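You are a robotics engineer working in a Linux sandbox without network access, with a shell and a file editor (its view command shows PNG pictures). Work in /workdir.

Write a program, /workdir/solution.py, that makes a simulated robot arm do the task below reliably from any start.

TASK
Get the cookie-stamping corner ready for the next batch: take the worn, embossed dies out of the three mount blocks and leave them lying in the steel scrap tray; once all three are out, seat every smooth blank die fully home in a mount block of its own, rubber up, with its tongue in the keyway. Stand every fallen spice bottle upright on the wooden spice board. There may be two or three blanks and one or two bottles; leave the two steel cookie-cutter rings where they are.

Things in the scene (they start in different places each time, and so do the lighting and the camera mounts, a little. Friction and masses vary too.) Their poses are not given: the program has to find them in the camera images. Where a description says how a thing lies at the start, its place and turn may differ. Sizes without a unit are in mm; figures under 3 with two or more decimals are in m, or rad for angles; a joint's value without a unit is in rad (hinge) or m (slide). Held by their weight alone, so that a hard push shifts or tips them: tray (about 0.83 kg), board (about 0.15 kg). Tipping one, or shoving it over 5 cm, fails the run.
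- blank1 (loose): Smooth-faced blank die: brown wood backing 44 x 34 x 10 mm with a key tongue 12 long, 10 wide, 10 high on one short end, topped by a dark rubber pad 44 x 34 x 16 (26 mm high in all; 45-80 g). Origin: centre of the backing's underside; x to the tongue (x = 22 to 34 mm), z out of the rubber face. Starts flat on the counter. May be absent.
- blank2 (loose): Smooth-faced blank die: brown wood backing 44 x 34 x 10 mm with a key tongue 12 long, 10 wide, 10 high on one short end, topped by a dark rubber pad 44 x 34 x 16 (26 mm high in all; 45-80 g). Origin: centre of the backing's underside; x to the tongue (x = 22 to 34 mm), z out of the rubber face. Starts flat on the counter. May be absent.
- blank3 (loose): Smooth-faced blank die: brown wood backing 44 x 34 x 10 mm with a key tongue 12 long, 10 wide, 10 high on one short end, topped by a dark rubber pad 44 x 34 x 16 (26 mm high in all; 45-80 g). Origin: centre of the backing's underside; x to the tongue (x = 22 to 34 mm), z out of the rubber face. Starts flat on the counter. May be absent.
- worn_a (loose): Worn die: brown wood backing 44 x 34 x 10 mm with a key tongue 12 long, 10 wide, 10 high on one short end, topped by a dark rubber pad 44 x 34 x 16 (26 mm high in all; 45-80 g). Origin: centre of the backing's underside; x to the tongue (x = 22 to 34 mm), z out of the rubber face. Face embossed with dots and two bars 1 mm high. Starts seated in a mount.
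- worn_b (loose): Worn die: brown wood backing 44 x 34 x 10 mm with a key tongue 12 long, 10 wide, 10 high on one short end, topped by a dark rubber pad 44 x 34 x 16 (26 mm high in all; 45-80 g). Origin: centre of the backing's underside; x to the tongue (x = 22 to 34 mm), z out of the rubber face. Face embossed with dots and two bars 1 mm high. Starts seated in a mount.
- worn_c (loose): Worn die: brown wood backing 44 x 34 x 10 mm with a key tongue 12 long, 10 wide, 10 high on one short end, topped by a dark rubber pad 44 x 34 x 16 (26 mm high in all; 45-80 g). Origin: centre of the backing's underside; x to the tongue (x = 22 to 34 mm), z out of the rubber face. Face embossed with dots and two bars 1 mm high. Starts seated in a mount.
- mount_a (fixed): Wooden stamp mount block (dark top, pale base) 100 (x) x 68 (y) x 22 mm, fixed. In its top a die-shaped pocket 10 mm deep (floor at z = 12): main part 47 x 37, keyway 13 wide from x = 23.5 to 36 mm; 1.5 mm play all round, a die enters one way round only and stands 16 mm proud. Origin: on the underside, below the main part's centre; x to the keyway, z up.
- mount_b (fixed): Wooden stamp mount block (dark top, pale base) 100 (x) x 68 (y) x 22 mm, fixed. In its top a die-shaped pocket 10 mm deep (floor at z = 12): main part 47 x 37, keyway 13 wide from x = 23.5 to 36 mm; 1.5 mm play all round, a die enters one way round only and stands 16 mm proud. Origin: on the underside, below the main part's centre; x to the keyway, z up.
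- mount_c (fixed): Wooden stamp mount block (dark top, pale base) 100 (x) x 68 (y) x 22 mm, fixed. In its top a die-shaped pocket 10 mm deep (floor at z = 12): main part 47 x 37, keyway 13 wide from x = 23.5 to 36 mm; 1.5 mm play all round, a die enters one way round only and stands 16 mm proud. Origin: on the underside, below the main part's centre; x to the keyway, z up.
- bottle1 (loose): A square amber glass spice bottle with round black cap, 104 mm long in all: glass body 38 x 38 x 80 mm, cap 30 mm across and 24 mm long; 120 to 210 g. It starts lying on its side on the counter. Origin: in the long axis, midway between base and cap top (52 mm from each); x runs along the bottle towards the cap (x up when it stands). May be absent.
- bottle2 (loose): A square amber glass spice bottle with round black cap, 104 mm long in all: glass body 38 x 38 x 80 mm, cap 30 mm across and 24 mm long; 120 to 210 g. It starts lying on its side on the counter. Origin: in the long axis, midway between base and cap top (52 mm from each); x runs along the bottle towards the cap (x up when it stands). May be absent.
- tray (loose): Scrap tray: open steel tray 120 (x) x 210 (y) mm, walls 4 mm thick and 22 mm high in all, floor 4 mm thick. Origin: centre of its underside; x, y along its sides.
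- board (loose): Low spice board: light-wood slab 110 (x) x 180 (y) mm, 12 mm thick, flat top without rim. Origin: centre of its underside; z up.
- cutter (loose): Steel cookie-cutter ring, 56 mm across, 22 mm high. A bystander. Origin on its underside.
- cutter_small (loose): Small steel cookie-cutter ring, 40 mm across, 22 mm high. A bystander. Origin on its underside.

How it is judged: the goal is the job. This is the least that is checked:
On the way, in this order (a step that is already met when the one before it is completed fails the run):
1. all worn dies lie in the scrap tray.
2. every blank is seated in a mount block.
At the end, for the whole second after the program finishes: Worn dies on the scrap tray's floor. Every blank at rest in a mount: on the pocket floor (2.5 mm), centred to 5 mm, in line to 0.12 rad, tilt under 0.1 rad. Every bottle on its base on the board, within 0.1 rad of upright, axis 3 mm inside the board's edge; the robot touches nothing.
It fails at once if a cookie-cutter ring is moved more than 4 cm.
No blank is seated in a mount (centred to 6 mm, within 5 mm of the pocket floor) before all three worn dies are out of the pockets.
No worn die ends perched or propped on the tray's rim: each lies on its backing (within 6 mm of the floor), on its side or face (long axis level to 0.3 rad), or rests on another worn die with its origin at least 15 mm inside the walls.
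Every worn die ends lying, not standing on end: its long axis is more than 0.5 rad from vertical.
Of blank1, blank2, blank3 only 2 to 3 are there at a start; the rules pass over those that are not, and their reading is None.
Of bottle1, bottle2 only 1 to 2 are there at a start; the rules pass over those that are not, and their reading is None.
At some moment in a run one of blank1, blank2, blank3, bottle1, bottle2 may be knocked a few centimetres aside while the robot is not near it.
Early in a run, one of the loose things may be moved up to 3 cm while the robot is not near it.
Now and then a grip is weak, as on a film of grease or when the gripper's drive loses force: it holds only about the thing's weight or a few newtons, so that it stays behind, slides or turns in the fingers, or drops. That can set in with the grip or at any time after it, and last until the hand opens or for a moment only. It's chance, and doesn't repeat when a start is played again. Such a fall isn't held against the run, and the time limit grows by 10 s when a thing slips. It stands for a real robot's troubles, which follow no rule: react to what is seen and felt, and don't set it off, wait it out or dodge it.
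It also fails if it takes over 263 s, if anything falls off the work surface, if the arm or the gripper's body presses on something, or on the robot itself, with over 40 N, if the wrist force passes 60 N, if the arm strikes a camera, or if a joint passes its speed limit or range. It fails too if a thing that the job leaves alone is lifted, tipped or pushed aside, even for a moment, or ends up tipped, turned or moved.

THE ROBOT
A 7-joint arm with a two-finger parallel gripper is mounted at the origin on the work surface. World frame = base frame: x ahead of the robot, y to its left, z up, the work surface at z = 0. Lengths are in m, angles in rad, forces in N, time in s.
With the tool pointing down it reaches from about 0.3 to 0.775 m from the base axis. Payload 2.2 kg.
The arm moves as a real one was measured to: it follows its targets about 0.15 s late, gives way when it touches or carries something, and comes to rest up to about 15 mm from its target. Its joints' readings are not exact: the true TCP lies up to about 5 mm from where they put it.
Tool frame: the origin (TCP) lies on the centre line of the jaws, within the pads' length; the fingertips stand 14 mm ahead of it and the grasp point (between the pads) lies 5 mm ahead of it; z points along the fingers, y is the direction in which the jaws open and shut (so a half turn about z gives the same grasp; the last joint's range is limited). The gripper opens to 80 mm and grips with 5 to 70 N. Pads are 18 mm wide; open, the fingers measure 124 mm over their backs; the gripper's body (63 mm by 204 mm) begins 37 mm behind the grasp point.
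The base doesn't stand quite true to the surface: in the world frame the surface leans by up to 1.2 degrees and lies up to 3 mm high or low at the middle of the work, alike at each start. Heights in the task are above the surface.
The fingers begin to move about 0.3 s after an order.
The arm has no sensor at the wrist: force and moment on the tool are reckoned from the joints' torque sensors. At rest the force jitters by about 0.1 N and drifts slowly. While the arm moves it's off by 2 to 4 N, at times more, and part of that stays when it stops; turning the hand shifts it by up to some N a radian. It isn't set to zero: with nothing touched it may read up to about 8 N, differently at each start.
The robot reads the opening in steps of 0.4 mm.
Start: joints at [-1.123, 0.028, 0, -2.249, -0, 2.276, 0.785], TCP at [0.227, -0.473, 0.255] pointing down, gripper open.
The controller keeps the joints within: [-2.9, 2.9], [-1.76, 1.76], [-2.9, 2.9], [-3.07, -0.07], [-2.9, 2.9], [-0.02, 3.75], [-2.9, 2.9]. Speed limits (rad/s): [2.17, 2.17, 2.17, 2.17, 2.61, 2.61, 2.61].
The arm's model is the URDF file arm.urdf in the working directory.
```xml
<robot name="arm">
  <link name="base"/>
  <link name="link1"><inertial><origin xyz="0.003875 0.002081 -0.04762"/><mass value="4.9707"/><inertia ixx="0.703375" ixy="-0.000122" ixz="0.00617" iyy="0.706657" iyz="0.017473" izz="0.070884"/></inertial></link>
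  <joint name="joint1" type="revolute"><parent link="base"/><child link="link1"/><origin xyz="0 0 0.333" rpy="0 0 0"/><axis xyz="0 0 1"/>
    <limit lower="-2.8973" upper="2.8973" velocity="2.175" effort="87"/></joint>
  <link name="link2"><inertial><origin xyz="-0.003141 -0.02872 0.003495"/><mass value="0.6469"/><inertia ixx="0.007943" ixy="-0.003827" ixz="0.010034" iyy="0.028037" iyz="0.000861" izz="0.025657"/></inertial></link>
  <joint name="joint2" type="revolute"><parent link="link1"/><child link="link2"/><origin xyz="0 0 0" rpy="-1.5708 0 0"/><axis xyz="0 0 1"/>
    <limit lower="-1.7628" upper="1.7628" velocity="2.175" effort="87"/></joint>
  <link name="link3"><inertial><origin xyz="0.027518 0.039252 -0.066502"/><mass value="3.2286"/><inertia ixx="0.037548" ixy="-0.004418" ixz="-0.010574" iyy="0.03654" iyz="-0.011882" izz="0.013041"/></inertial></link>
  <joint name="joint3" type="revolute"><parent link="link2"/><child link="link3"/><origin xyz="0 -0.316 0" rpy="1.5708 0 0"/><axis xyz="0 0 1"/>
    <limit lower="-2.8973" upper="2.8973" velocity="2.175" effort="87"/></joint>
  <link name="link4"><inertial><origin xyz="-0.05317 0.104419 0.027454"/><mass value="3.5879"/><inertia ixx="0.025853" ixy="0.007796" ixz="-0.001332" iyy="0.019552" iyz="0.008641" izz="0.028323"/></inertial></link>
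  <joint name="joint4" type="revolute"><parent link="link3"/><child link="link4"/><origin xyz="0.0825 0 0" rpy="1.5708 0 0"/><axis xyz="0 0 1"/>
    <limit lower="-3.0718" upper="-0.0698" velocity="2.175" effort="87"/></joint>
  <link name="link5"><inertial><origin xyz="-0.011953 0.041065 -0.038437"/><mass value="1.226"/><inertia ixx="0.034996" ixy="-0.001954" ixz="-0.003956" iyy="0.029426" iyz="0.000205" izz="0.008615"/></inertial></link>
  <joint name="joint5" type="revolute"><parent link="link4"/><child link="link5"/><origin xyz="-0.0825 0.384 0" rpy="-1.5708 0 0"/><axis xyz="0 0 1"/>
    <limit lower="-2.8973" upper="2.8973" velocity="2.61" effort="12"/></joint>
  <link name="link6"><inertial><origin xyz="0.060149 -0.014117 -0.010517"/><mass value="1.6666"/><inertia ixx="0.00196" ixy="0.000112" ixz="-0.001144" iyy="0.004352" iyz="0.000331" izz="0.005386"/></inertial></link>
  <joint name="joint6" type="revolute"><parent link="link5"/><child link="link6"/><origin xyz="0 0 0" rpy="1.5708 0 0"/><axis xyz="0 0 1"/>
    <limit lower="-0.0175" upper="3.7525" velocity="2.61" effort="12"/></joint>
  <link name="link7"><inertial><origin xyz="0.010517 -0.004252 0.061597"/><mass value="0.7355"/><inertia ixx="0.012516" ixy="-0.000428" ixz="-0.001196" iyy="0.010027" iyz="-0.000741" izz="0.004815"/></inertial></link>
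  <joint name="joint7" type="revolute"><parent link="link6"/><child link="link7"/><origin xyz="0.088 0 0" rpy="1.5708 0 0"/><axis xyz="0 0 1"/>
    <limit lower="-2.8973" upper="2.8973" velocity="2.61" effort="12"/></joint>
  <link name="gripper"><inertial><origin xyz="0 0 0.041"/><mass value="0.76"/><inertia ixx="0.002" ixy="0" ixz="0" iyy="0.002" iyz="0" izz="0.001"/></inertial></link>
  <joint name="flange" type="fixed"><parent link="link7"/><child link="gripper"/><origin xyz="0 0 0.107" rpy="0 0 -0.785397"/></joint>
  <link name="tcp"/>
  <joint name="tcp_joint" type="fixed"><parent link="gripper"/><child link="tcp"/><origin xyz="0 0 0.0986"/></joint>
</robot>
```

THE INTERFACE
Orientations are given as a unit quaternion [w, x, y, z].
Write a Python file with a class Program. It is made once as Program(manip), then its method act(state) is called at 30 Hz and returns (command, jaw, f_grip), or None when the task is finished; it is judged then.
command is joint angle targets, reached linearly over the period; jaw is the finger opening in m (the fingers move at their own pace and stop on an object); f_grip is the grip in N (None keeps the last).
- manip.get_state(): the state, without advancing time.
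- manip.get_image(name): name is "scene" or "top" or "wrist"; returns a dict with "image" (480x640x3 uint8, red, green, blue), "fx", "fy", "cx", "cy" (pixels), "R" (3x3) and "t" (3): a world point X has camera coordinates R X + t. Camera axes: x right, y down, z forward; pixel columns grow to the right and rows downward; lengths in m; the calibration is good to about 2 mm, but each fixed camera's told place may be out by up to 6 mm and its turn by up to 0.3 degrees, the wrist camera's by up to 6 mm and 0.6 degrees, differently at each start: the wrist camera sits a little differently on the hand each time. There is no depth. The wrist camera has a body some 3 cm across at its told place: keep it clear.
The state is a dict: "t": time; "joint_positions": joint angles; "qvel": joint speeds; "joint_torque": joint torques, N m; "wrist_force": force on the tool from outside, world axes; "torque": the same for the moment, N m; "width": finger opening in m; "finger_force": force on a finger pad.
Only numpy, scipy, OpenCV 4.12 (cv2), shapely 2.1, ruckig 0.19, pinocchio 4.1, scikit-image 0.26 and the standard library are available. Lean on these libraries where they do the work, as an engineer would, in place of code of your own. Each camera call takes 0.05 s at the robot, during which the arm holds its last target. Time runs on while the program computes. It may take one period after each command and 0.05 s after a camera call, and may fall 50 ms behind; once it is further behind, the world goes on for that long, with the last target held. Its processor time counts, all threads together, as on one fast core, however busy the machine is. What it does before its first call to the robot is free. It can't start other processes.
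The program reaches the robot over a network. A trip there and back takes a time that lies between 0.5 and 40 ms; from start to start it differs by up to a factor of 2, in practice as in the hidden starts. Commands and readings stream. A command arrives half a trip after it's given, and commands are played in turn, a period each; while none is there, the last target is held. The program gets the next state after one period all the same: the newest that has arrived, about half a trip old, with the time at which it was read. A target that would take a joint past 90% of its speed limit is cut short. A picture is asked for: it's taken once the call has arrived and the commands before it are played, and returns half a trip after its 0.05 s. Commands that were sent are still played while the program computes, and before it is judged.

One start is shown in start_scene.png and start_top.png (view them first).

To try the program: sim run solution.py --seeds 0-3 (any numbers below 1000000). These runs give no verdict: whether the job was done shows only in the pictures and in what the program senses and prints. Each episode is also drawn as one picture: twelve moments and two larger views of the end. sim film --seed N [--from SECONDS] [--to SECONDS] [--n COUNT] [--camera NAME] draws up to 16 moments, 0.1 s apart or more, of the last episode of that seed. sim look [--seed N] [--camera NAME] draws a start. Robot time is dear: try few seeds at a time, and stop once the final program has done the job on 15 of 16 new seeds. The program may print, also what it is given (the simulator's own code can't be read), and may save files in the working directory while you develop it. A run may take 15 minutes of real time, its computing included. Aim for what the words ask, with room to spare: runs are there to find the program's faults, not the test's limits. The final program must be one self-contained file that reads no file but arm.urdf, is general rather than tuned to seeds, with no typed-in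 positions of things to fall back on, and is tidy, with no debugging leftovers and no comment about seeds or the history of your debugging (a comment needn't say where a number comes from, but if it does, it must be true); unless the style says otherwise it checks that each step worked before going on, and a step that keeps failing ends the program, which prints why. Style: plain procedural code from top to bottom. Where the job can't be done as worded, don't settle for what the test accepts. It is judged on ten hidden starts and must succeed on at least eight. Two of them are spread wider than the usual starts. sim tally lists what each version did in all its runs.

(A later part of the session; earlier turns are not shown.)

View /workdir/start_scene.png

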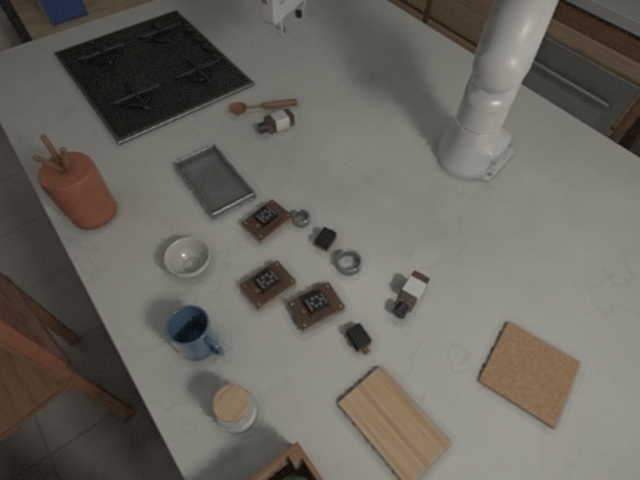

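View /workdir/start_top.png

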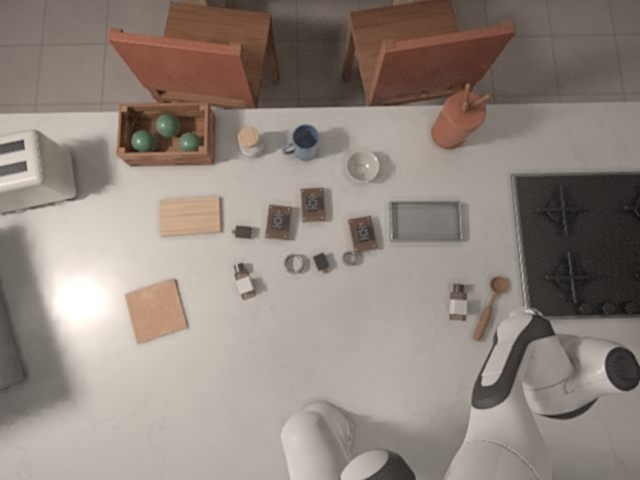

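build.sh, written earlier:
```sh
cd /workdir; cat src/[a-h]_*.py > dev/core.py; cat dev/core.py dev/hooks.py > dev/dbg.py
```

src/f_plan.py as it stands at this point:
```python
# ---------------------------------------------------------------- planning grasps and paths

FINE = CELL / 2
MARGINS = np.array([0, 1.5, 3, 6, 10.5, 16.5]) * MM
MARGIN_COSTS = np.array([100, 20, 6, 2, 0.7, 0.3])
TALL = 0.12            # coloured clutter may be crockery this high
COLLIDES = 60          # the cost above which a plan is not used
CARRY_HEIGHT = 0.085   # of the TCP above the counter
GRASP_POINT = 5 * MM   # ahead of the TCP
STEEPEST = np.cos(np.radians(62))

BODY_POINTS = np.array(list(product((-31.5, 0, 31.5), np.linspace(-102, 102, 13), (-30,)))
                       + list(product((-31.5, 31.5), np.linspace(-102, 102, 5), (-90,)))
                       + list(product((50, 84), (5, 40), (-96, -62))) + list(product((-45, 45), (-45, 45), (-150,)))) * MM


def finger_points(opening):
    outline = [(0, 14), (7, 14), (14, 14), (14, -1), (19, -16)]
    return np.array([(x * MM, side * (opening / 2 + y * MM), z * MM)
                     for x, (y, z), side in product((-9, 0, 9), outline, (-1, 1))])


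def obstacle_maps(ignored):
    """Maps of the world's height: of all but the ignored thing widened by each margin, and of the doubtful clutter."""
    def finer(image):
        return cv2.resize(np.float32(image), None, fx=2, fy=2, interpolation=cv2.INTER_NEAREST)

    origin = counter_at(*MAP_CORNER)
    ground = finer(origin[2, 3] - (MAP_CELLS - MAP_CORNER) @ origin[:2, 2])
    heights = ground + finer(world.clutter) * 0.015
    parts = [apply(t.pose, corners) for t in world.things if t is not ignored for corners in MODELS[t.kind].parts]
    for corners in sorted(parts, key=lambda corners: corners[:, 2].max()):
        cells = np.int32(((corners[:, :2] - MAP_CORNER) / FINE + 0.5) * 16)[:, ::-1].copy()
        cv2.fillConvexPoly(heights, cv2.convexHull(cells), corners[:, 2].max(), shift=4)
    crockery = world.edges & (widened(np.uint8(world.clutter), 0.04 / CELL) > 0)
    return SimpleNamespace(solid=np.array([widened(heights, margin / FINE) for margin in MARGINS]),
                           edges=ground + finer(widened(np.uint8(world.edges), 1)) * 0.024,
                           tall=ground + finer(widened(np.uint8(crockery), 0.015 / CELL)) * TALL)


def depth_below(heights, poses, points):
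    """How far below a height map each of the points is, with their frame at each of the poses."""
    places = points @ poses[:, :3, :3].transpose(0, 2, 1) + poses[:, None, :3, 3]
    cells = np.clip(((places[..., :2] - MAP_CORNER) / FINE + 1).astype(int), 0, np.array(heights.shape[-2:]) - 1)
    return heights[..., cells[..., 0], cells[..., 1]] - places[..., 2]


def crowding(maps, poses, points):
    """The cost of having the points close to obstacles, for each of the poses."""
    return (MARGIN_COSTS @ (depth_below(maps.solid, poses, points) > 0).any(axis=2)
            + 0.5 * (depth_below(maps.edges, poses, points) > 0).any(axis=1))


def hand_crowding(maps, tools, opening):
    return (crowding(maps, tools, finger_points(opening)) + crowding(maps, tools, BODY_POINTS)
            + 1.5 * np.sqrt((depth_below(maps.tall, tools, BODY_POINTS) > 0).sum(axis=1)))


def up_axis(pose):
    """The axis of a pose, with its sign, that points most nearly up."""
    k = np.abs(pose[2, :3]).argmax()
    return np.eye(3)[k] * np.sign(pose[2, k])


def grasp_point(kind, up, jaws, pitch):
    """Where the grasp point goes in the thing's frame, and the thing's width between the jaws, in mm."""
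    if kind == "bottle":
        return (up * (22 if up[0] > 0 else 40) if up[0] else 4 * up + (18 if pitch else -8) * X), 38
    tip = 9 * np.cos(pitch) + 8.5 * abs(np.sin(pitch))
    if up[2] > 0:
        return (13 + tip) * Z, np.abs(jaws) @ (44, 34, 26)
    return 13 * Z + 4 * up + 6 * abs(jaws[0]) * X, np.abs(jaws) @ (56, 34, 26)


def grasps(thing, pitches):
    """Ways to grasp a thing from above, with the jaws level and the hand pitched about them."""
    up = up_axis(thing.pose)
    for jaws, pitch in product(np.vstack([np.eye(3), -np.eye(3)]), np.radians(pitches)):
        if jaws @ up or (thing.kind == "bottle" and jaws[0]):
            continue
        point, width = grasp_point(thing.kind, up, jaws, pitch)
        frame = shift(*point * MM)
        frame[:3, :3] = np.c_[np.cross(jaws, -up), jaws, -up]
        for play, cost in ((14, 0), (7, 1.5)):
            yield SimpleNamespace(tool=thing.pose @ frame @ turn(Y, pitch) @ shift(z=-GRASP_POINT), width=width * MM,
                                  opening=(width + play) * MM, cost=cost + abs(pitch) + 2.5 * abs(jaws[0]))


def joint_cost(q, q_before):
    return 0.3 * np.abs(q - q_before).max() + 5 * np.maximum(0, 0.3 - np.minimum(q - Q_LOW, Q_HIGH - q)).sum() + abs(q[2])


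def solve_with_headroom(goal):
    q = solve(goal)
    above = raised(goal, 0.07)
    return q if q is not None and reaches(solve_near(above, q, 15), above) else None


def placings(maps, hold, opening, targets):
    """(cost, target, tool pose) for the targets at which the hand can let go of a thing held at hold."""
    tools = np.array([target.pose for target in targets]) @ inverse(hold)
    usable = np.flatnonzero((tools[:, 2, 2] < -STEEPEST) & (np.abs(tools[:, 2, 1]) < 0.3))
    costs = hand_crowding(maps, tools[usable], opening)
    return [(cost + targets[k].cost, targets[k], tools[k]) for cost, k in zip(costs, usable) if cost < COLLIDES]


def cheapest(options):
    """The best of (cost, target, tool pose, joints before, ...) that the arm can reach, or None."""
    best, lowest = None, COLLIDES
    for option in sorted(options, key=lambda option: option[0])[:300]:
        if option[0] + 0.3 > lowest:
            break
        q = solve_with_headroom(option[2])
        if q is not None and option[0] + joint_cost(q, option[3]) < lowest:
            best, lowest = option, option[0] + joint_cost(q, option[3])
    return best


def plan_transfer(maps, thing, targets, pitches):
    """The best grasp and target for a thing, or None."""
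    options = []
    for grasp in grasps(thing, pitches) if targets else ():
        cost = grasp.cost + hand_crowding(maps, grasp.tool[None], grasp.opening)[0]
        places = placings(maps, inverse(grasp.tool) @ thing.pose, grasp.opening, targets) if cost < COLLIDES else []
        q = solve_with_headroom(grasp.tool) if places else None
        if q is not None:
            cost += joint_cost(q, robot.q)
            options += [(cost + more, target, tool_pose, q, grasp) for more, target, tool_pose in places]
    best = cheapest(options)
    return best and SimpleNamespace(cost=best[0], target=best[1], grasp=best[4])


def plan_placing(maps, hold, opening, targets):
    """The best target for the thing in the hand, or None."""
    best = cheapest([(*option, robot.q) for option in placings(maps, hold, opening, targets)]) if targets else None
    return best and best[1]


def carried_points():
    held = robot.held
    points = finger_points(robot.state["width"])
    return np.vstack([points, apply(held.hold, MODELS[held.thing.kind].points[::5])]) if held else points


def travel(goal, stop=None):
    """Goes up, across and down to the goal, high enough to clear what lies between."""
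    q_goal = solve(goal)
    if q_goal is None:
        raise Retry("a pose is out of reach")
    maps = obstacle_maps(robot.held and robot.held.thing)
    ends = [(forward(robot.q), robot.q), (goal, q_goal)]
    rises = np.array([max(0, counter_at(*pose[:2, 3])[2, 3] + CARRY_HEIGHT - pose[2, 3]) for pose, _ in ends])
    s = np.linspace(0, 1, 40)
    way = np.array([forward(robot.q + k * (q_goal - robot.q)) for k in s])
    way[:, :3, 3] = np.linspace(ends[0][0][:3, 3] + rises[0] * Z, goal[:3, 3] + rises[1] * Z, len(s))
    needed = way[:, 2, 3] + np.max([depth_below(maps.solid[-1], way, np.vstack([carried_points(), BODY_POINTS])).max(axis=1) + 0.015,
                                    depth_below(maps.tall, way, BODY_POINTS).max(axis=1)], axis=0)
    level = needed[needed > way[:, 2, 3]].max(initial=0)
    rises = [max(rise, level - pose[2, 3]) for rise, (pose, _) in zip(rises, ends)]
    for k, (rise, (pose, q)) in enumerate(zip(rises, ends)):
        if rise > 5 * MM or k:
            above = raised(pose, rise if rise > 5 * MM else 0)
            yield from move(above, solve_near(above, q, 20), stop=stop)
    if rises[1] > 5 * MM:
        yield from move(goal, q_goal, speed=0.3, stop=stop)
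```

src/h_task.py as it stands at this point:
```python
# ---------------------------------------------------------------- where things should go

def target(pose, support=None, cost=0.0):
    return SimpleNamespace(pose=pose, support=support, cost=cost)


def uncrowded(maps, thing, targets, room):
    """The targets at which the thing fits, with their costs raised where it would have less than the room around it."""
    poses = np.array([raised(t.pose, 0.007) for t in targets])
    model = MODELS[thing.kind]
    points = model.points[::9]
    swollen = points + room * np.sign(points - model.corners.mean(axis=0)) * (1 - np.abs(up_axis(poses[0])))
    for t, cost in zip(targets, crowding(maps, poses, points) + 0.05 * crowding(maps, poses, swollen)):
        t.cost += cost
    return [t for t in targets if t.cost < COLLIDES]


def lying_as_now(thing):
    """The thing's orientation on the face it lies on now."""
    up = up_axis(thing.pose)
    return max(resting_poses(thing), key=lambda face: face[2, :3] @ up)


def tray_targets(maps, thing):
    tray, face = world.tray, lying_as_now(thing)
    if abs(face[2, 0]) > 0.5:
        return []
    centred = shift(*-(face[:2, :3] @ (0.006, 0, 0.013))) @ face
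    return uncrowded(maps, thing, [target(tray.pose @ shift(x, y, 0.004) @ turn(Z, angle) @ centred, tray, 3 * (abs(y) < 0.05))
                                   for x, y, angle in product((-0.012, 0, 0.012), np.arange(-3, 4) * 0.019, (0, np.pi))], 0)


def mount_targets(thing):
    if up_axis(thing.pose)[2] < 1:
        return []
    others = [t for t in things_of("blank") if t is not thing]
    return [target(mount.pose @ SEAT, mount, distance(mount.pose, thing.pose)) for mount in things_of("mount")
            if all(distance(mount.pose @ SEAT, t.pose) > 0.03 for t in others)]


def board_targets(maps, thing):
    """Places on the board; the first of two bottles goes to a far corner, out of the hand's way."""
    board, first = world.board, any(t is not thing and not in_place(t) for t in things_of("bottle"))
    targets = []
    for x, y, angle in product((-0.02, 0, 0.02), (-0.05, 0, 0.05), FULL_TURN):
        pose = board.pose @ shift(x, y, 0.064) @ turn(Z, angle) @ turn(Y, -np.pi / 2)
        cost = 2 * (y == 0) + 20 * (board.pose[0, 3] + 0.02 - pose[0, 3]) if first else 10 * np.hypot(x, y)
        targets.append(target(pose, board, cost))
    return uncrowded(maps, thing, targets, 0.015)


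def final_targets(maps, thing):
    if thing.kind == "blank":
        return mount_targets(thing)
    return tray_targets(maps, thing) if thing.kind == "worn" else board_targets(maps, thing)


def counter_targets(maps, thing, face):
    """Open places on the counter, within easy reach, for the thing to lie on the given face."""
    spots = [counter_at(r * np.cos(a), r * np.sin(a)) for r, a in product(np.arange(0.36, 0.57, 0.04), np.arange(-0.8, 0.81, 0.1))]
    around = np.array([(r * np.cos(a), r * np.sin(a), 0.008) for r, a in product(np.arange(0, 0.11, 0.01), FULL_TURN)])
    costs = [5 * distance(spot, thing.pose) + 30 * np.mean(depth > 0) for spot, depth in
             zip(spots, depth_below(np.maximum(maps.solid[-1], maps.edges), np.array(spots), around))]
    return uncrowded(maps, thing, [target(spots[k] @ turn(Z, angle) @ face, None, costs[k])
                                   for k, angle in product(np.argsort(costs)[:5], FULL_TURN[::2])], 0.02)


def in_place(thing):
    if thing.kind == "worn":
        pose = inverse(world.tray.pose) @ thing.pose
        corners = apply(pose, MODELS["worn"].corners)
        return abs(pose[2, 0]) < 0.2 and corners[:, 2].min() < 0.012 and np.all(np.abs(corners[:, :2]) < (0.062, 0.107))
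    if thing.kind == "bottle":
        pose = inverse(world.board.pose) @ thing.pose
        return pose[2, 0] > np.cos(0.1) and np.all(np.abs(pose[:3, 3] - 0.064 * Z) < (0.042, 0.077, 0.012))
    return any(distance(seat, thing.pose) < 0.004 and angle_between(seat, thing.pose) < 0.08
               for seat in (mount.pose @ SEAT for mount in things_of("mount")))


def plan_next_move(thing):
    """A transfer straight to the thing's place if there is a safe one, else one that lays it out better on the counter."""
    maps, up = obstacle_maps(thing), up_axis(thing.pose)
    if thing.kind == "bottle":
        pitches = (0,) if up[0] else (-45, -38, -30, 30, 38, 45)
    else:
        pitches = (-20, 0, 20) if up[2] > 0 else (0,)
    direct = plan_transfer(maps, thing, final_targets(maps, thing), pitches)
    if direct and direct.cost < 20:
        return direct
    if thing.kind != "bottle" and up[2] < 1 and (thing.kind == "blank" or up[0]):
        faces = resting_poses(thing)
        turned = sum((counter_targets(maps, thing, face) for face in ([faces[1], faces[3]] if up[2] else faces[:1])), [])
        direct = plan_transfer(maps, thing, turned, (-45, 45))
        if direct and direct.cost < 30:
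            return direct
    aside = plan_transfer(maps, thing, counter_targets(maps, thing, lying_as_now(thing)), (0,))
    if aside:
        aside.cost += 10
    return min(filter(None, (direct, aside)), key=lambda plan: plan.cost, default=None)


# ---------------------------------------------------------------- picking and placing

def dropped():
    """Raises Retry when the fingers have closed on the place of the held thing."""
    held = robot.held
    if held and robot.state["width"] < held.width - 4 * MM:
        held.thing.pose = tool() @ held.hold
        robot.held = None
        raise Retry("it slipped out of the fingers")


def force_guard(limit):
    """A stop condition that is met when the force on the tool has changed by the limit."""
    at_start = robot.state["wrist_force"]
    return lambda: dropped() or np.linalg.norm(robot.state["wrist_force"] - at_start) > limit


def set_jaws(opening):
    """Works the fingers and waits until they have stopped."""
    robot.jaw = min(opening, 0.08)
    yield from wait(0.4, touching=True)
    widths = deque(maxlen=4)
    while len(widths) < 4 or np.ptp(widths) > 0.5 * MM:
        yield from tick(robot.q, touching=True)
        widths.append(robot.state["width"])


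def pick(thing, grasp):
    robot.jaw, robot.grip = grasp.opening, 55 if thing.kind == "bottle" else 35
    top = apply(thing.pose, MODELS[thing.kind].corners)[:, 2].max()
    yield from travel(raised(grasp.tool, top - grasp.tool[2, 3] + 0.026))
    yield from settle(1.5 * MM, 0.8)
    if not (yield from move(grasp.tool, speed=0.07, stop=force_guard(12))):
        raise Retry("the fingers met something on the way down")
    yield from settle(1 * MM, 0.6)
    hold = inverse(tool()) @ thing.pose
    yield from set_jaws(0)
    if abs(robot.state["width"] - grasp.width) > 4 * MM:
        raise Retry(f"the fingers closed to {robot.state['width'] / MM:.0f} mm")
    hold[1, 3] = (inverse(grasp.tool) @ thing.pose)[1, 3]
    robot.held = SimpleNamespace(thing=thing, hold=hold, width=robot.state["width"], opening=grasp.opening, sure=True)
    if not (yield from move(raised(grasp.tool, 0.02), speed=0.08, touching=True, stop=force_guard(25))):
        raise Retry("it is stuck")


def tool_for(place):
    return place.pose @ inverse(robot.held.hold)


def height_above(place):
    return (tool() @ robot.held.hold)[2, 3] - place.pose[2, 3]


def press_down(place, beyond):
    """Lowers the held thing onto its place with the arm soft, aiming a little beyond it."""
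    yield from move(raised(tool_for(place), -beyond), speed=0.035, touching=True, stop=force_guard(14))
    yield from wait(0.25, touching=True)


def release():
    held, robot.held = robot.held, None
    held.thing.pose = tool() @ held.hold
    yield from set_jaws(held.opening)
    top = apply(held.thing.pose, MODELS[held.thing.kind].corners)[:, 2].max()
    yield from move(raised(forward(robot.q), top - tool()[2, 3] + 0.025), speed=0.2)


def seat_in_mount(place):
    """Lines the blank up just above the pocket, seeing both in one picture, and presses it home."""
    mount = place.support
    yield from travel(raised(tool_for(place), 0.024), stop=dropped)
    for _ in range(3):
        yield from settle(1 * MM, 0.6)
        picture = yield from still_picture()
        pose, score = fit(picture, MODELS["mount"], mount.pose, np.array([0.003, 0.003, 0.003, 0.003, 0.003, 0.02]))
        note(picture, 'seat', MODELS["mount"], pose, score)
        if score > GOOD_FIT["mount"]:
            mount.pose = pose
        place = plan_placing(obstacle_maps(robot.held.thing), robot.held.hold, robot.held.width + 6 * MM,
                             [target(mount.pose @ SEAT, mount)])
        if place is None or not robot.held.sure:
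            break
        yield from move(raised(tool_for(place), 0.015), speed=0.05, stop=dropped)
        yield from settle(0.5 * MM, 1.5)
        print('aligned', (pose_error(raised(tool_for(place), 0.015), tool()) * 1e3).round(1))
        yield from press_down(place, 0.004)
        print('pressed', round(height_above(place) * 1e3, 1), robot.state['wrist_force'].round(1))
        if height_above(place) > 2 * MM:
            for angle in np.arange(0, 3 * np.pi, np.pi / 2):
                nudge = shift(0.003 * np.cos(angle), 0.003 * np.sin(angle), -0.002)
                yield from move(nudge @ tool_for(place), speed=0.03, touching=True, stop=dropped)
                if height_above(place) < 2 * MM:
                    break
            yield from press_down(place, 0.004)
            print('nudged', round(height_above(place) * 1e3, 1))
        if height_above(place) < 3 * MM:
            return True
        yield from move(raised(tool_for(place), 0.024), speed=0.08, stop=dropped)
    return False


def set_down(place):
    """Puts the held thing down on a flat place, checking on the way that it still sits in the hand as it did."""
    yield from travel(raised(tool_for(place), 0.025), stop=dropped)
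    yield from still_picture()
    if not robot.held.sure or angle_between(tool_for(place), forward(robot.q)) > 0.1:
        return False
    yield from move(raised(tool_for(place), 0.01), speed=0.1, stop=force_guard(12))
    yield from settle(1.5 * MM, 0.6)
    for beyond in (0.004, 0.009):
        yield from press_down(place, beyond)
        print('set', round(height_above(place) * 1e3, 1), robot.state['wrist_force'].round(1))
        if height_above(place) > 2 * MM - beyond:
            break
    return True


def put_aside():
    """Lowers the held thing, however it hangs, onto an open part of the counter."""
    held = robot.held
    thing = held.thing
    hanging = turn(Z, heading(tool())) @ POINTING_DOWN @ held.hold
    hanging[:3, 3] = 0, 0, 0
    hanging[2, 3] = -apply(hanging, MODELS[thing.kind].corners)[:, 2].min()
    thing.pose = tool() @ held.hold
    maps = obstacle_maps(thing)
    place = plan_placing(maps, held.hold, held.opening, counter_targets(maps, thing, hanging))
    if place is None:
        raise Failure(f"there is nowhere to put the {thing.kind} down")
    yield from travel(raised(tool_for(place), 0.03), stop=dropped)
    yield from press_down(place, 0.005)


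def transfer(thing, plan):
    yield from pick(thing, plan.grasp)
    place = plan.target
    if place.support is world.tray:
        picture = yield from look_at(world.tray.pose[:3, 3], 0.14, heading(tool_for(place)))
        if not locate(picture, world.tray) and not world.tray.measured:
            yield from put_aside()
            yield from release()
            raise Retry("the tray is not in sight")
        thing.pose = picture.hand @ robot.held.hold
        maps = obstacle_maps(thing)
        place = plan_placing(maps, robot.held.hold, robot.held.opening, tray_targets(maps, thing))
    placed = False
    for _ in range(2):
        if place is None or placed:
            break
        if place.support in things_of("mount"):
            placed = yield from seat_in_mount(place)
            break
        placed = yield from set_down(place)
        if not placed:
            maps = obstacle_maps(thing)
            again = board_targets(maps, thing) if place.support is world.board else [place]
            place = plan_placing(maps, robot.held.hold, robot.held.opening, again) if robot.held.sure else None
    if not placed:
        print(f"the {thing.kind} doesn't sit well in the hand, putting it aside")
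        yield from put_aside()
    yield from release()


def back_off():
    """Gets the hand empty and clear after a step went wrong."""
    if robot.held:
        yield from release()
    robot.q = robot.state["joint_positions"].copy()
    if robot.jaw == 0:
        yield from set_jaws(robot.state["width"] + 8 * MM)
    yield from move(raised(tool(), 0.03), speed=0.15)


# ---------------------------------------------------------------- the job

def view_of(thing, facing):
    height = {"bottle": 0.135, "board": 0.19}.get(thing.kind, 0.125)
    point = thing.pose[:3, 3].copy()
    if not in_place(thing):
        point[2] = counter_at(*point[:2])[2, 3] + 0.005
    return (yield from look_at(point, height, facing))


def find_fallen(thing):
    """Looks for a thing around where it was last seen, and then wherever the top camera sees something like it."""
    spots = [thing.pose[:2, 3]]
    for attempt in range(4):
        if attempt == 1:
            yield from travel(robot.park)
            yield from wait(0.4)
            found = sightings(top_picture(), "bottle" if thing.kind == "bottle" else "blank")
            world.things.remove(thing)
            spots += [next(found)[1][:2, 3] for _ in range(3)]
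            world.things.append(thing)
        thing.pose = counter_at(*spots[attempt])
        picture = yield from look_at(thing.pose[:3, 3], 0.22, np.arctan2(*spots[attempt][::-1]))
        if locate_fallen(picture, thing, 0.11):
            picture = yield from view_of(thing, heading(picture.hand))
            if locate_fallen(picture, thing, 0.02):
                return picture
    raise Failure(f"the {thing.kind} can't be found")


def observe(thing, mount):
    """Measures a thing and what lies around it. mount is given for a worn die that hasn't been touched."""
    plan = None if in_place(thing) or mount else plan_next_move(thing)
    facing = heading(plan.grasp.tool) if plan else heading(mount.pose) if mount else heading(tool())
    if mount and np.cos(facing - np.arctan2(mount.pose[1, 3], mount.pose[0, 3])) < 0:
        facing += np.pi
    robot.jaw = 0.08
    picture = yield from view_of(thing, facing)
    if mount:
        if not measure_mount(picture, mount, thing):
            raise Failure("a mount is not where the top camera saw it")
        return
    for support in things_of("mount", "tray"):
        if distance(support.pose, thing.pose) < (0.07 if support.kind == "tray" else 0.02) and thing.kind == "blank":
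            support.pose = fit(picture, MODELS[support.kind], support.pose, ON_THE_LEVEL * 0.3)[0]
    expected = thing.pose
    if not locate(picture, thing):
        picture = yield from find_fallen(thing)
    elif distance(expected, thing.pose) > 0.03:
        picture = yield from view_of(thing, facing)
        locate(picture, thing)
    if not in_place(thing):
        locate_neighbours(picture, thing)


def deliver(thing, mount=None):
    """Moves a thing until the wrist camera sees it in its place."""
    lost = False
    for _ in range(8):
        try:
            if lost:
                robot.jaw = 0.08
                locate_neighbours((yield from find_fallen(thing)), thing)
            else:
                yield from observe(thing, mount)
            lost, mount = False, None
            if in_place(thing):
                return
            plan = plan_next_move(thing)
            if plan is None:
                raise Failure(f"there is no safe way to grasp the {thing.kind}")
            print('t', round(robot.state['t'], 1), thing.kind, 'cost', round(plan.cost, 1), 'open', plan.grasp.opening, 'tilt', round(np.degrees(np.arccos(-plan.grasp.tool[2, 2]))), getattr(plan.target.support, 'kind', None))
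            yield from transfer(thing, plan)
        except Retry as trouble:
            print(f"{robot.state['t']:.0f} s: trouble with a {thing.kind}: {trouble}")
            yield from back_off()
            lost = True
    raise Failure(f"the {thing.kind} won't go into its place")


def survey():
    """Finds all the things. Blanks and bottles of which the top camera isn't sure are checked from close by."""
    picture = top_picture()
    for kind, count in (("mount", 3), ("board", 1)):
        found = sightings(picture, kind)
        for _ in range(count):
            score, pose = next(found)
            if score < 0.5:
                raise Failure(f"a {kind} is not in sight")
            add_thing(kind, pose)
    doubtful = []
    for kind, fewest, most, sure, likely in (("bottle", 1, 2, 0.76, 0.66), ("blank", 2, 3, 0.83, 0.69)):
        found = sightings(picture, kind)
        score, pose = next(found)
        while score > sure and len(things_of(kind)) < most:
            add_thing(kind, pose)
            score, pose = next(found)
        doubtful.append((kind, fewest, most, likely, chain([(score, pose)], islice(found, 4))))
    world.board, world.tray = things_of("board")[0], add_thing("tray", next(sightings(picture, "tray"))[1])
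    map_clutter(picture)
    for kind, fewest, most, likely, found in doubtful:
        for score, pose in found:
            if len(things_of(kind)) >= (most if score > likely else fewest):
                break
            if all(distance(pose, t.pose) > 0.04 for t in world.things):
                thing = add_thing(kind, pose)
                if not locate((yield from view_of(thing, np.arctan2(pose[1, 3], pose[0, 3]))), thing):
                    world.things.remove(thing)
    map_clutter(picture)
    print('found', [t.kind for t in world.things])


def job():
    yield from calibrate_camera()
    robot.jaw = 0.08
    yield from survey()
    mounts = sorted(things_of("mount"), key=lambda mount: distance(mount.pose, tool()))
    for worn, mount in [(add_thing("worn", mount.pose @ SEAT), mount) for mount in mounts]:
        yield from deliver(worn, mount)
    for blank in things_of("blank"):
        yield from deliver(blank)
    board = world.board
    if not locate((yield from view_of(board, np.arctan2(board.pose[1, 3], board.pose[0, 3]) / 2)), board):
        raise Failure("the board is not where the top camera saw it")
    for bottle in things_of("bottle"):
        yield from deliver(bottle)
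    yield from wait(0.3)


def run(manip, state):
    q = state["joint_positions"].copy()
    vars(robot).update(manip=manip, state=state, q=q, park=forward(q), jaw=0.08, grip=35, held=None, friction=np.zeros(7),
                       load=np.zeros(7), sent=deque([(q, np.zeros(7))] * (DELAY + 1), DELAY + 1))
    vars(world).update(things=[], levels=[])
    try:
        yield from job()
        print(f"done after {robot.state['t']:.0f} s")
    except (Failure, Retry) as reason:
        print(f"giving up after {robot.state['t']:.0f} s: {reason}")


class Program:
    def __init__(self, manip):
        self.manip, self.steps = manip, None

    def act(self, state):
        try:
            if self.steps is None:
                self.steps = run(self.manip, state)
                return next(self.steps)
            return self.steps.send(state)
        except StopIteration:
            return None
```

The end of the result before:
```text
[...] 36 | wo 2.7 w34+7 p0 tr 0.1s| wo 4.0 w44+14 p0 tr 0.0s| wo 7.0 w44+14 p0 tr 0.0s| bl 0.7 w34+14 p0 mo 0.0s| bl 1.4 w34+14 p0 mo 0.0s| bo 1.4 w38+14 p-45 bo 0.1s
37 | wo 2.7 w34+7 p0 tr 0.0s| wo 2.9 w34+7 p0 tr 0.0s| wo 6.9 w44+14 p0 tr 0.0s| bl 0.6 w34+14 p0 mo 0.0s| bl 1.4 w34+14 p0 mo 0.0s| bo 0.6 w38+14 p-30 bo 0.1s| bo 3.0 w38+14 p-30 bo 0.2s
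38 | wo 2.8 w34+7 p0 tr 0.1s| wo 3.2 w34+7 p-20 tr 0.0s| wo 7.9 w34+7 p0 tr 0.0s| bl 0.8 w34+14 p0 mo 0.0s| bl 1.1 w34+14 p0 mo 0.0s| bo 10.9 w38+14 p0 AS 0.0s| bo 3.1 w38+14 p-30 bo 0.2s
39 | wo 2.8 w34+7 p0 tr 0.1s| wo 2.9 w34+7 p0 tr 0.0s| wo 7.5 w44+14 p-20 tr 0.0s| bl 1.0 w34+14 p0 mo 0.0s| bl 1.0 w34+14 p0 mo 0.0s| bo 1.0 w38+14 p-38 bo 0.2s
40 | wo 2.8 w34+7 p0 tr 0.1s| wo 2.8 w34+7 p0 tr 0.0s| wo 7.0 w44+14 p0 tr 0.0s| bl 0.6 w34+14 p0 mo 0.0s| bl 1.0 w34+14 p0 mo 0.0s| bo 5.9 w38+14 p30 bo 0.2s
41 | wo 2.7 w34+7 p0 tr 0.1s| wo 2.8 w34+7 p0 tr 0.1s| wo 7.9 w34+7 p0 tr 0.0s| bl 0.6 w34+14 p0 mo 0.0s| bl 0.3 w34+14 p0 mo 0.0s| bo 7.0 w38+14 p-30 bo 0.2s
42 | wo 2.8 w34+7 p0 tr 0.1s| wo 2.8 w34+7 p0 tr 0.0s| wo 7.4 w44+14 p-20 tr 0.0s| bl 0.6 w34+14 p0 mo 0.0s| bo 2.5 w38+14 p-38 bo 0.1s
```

```bash
cd /workdir; python - <<'EOF'
s=open('src/f_plan.py').read()
s=s.replace("cost=cost + abs(pitch) + 2.5 * abs(jaws[0]))","cost=cost + 3 * abs(pitch) + 5 * abs(jaws[0]))")
s=s.replace("opening=(width + play) * MM, cost","opening=(width + play) * MM, release=(width + (16 if thing.kind == \"bottle\" else 7)) * MM,\n                                  cost")
s=s.replace("thing.pose, grasp.opening, targets)","thing.pose, grasp.release, targets)")
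open('src/f_plan.py','w').write(s)
s=open('src/h_task.py').read()
s=s.replace("opening=grasp.opening, sure","opening=grasp.release, sure").replace("robot.held.width + 6 * MM","robot.held.opening")
open('src/h_task.py','w').write(s)
EOF
sh dev/build.sh; sim run dev/dbg.py --seeds 1
```

```text
seed 1: ran (129.33 s, 12.4 s of it while the program computed)
  peaks (forces smoothed over 0.04 s; joint_speed as a share of its limit): {'wrist_N': 16.51, 'joint_speed': 0.71}
  printed:
        #2 blank 0.38 [573.7  75.6  -2.3]
    found ['mount', 'mount', 'mount', 'board', 'bottle', 'bottle', 'blank', 'blank', 'tray']
        #3 mount 0.78 [566.9 -18.7  -3.4]
    tongue [76.08239305 20.82553923]
    t 7.9 worn cost 1.1 open 0.048 tilt 0 tray
        #4 hold 0.86 [-0.9 -0.4  1.2 -0.3 -3.1  1.5]
        #4 tray 0.50 [ 582.8 -341.2   -1.8]
        #5 hold 0.81 [-0.2 -0.1  0.2 -0.2 -2.8  0.5]
    set 0.4 [-0.5  1.3  1.6]
        #6 worn 0.77 [ 581.5 -399.5    3.1]
        #7 mount 0.80 [704.2  61.7  -3.5]
    tongue [66.96309441 19.78313794]
    t 20.1 worn cost 1.9 open 0.048 tilt 0 tray
        #8 hold 0.85 [-1.  -0.4  1.4 -0.2 -0.5  4.6]
        #8 tray 0.54 [ 588.3 -339.8   -1.6]
        #9 hold 0.87 [ 0.1  0.  -0.2 -0.1  0.2  1.7]
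    set -1.2 [0.9 1.3 0.5]
        #10 worn 0.79 [ 587.  -284.2    1.9]
        #11 mount 0.83 [ 673.7 -118.4   -2.5]
    tongue [76.69149696 20.85802299]
    t 36.5 worn cost 9.5 open 0.058 tilt 0 tray
        #12 hold 0.82 [-1.1  0.  -0.1  0.2 -0.4 -1.6]
        #12 tray 0.66 [ 5.882e+02 -3.420e+02  5.000e-01]
        #13 hold 0.84 [ 0.1  0.  -0.1  0.   0.1 -1.2]
    set -1.3 [ 0.1 -4.   0.6]
        #14 worn 0.95 [ 584.1 -344.1    3.6]
        #15 blank 0.80 [ 470.2 -202.9   -3.5]
    t 50.6 blank cost 0.3 open 0.048 tilt 0 mount
        #16 hold 0.88 [ 1.9 -0.4  0.9 -0.1  0.   0.4]
        #16 seat 0.90 [566.6 -18.7  -3.8]
    aligned [-0.9 -0.3 -0.8  0.1  2.7 -0. ]
    pressed -0.4 [-0.4  2.5  1.4]
        #17 blank 0.75 [567.5 -20.2  13.7]
    t 62.1 blank cost 0.2 open 0.048 tilt 0 mount
        #18 hold 0.52 [ 1.2  0.8 -4.3  0.1  0.   0.1]
        #18 slipped 0.69 [-9.7000e+00 -6.0000e-01 -1.3600e+01 -4.0000e-01 -1.1381e+03 -9.0000e-01]
        #18 seat 0.81 [705.   60.9  -3.8]
    the blank doesn't sit well in the hand, putting it aside
        #19 blank 0.55 [392.  -98.1  15.2]
        #20 fallen blank 0.98 [393.  -72.4  -2.5]
        #21 fallen blank 0.93 [392.6 -68.8  -5.6]
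    t 85.1 blank cost 0.7 open 0.048 tilt 4 mount
        #22 hold 0.71 [-1.5 -0.3  0.2 -0.2 -0.   4.9]
        #22 seat 0.88 [566.6 -18.7  -3.7]
    aligned [ 0.4 -0.3 -0.1  0.  -0.8  0.7]
    pressed -0.1 [-5.4  2.6  6.1]
        #23 blank 0.73 [566.6 -18.8   5.5]
        #24 blank 0.99 [498.8 119.6  -5.3]
        #24 ring 0.50 [568.4  75.9  -5.2]
    t 101.0 blank cost 0.8 open 0.048 tilt 0 mount
        #25 hold 0.49 [-0.2  0.5 -1.7  0.   0.1 -1. ]
        #25 slipped 0.76 [-9.800e+00  1.000e+00  1.310e+01 -4.000e-01 -4.504e+02 -2.400e+00]
        #25 seat 0.85 [705.   60.9  -3.8]
    the blank doesn't sit well in the hand, putting it aside
        #26 blank 0.99 [390.4 -73.7  -3.8]
    t 115.6 blank cost 0.5 open 0.048 tilt 1 mount
        #27 hold 0.73 [ 2.4 -0.2  0.8  0.   0.2 -5.2]
        #27 seat 0.85 [704.9  60.9  -3.8]
    aligned [ 0.5  0.2  0.   0.1 -1.  -0.5]
    pressed -0.3 [-10.4  -2.3   3.5]
        #28 blank 0.71 [705.7  60.3   3.9]
    giving up after 128 s: there is no safe way to grasp the blank
    saved data/run_225696266.pkl cam [0.0029 0.004  0.0047]
seed 1 drawn, picture: /workdir/pics/film_3_1.png
1 run
```

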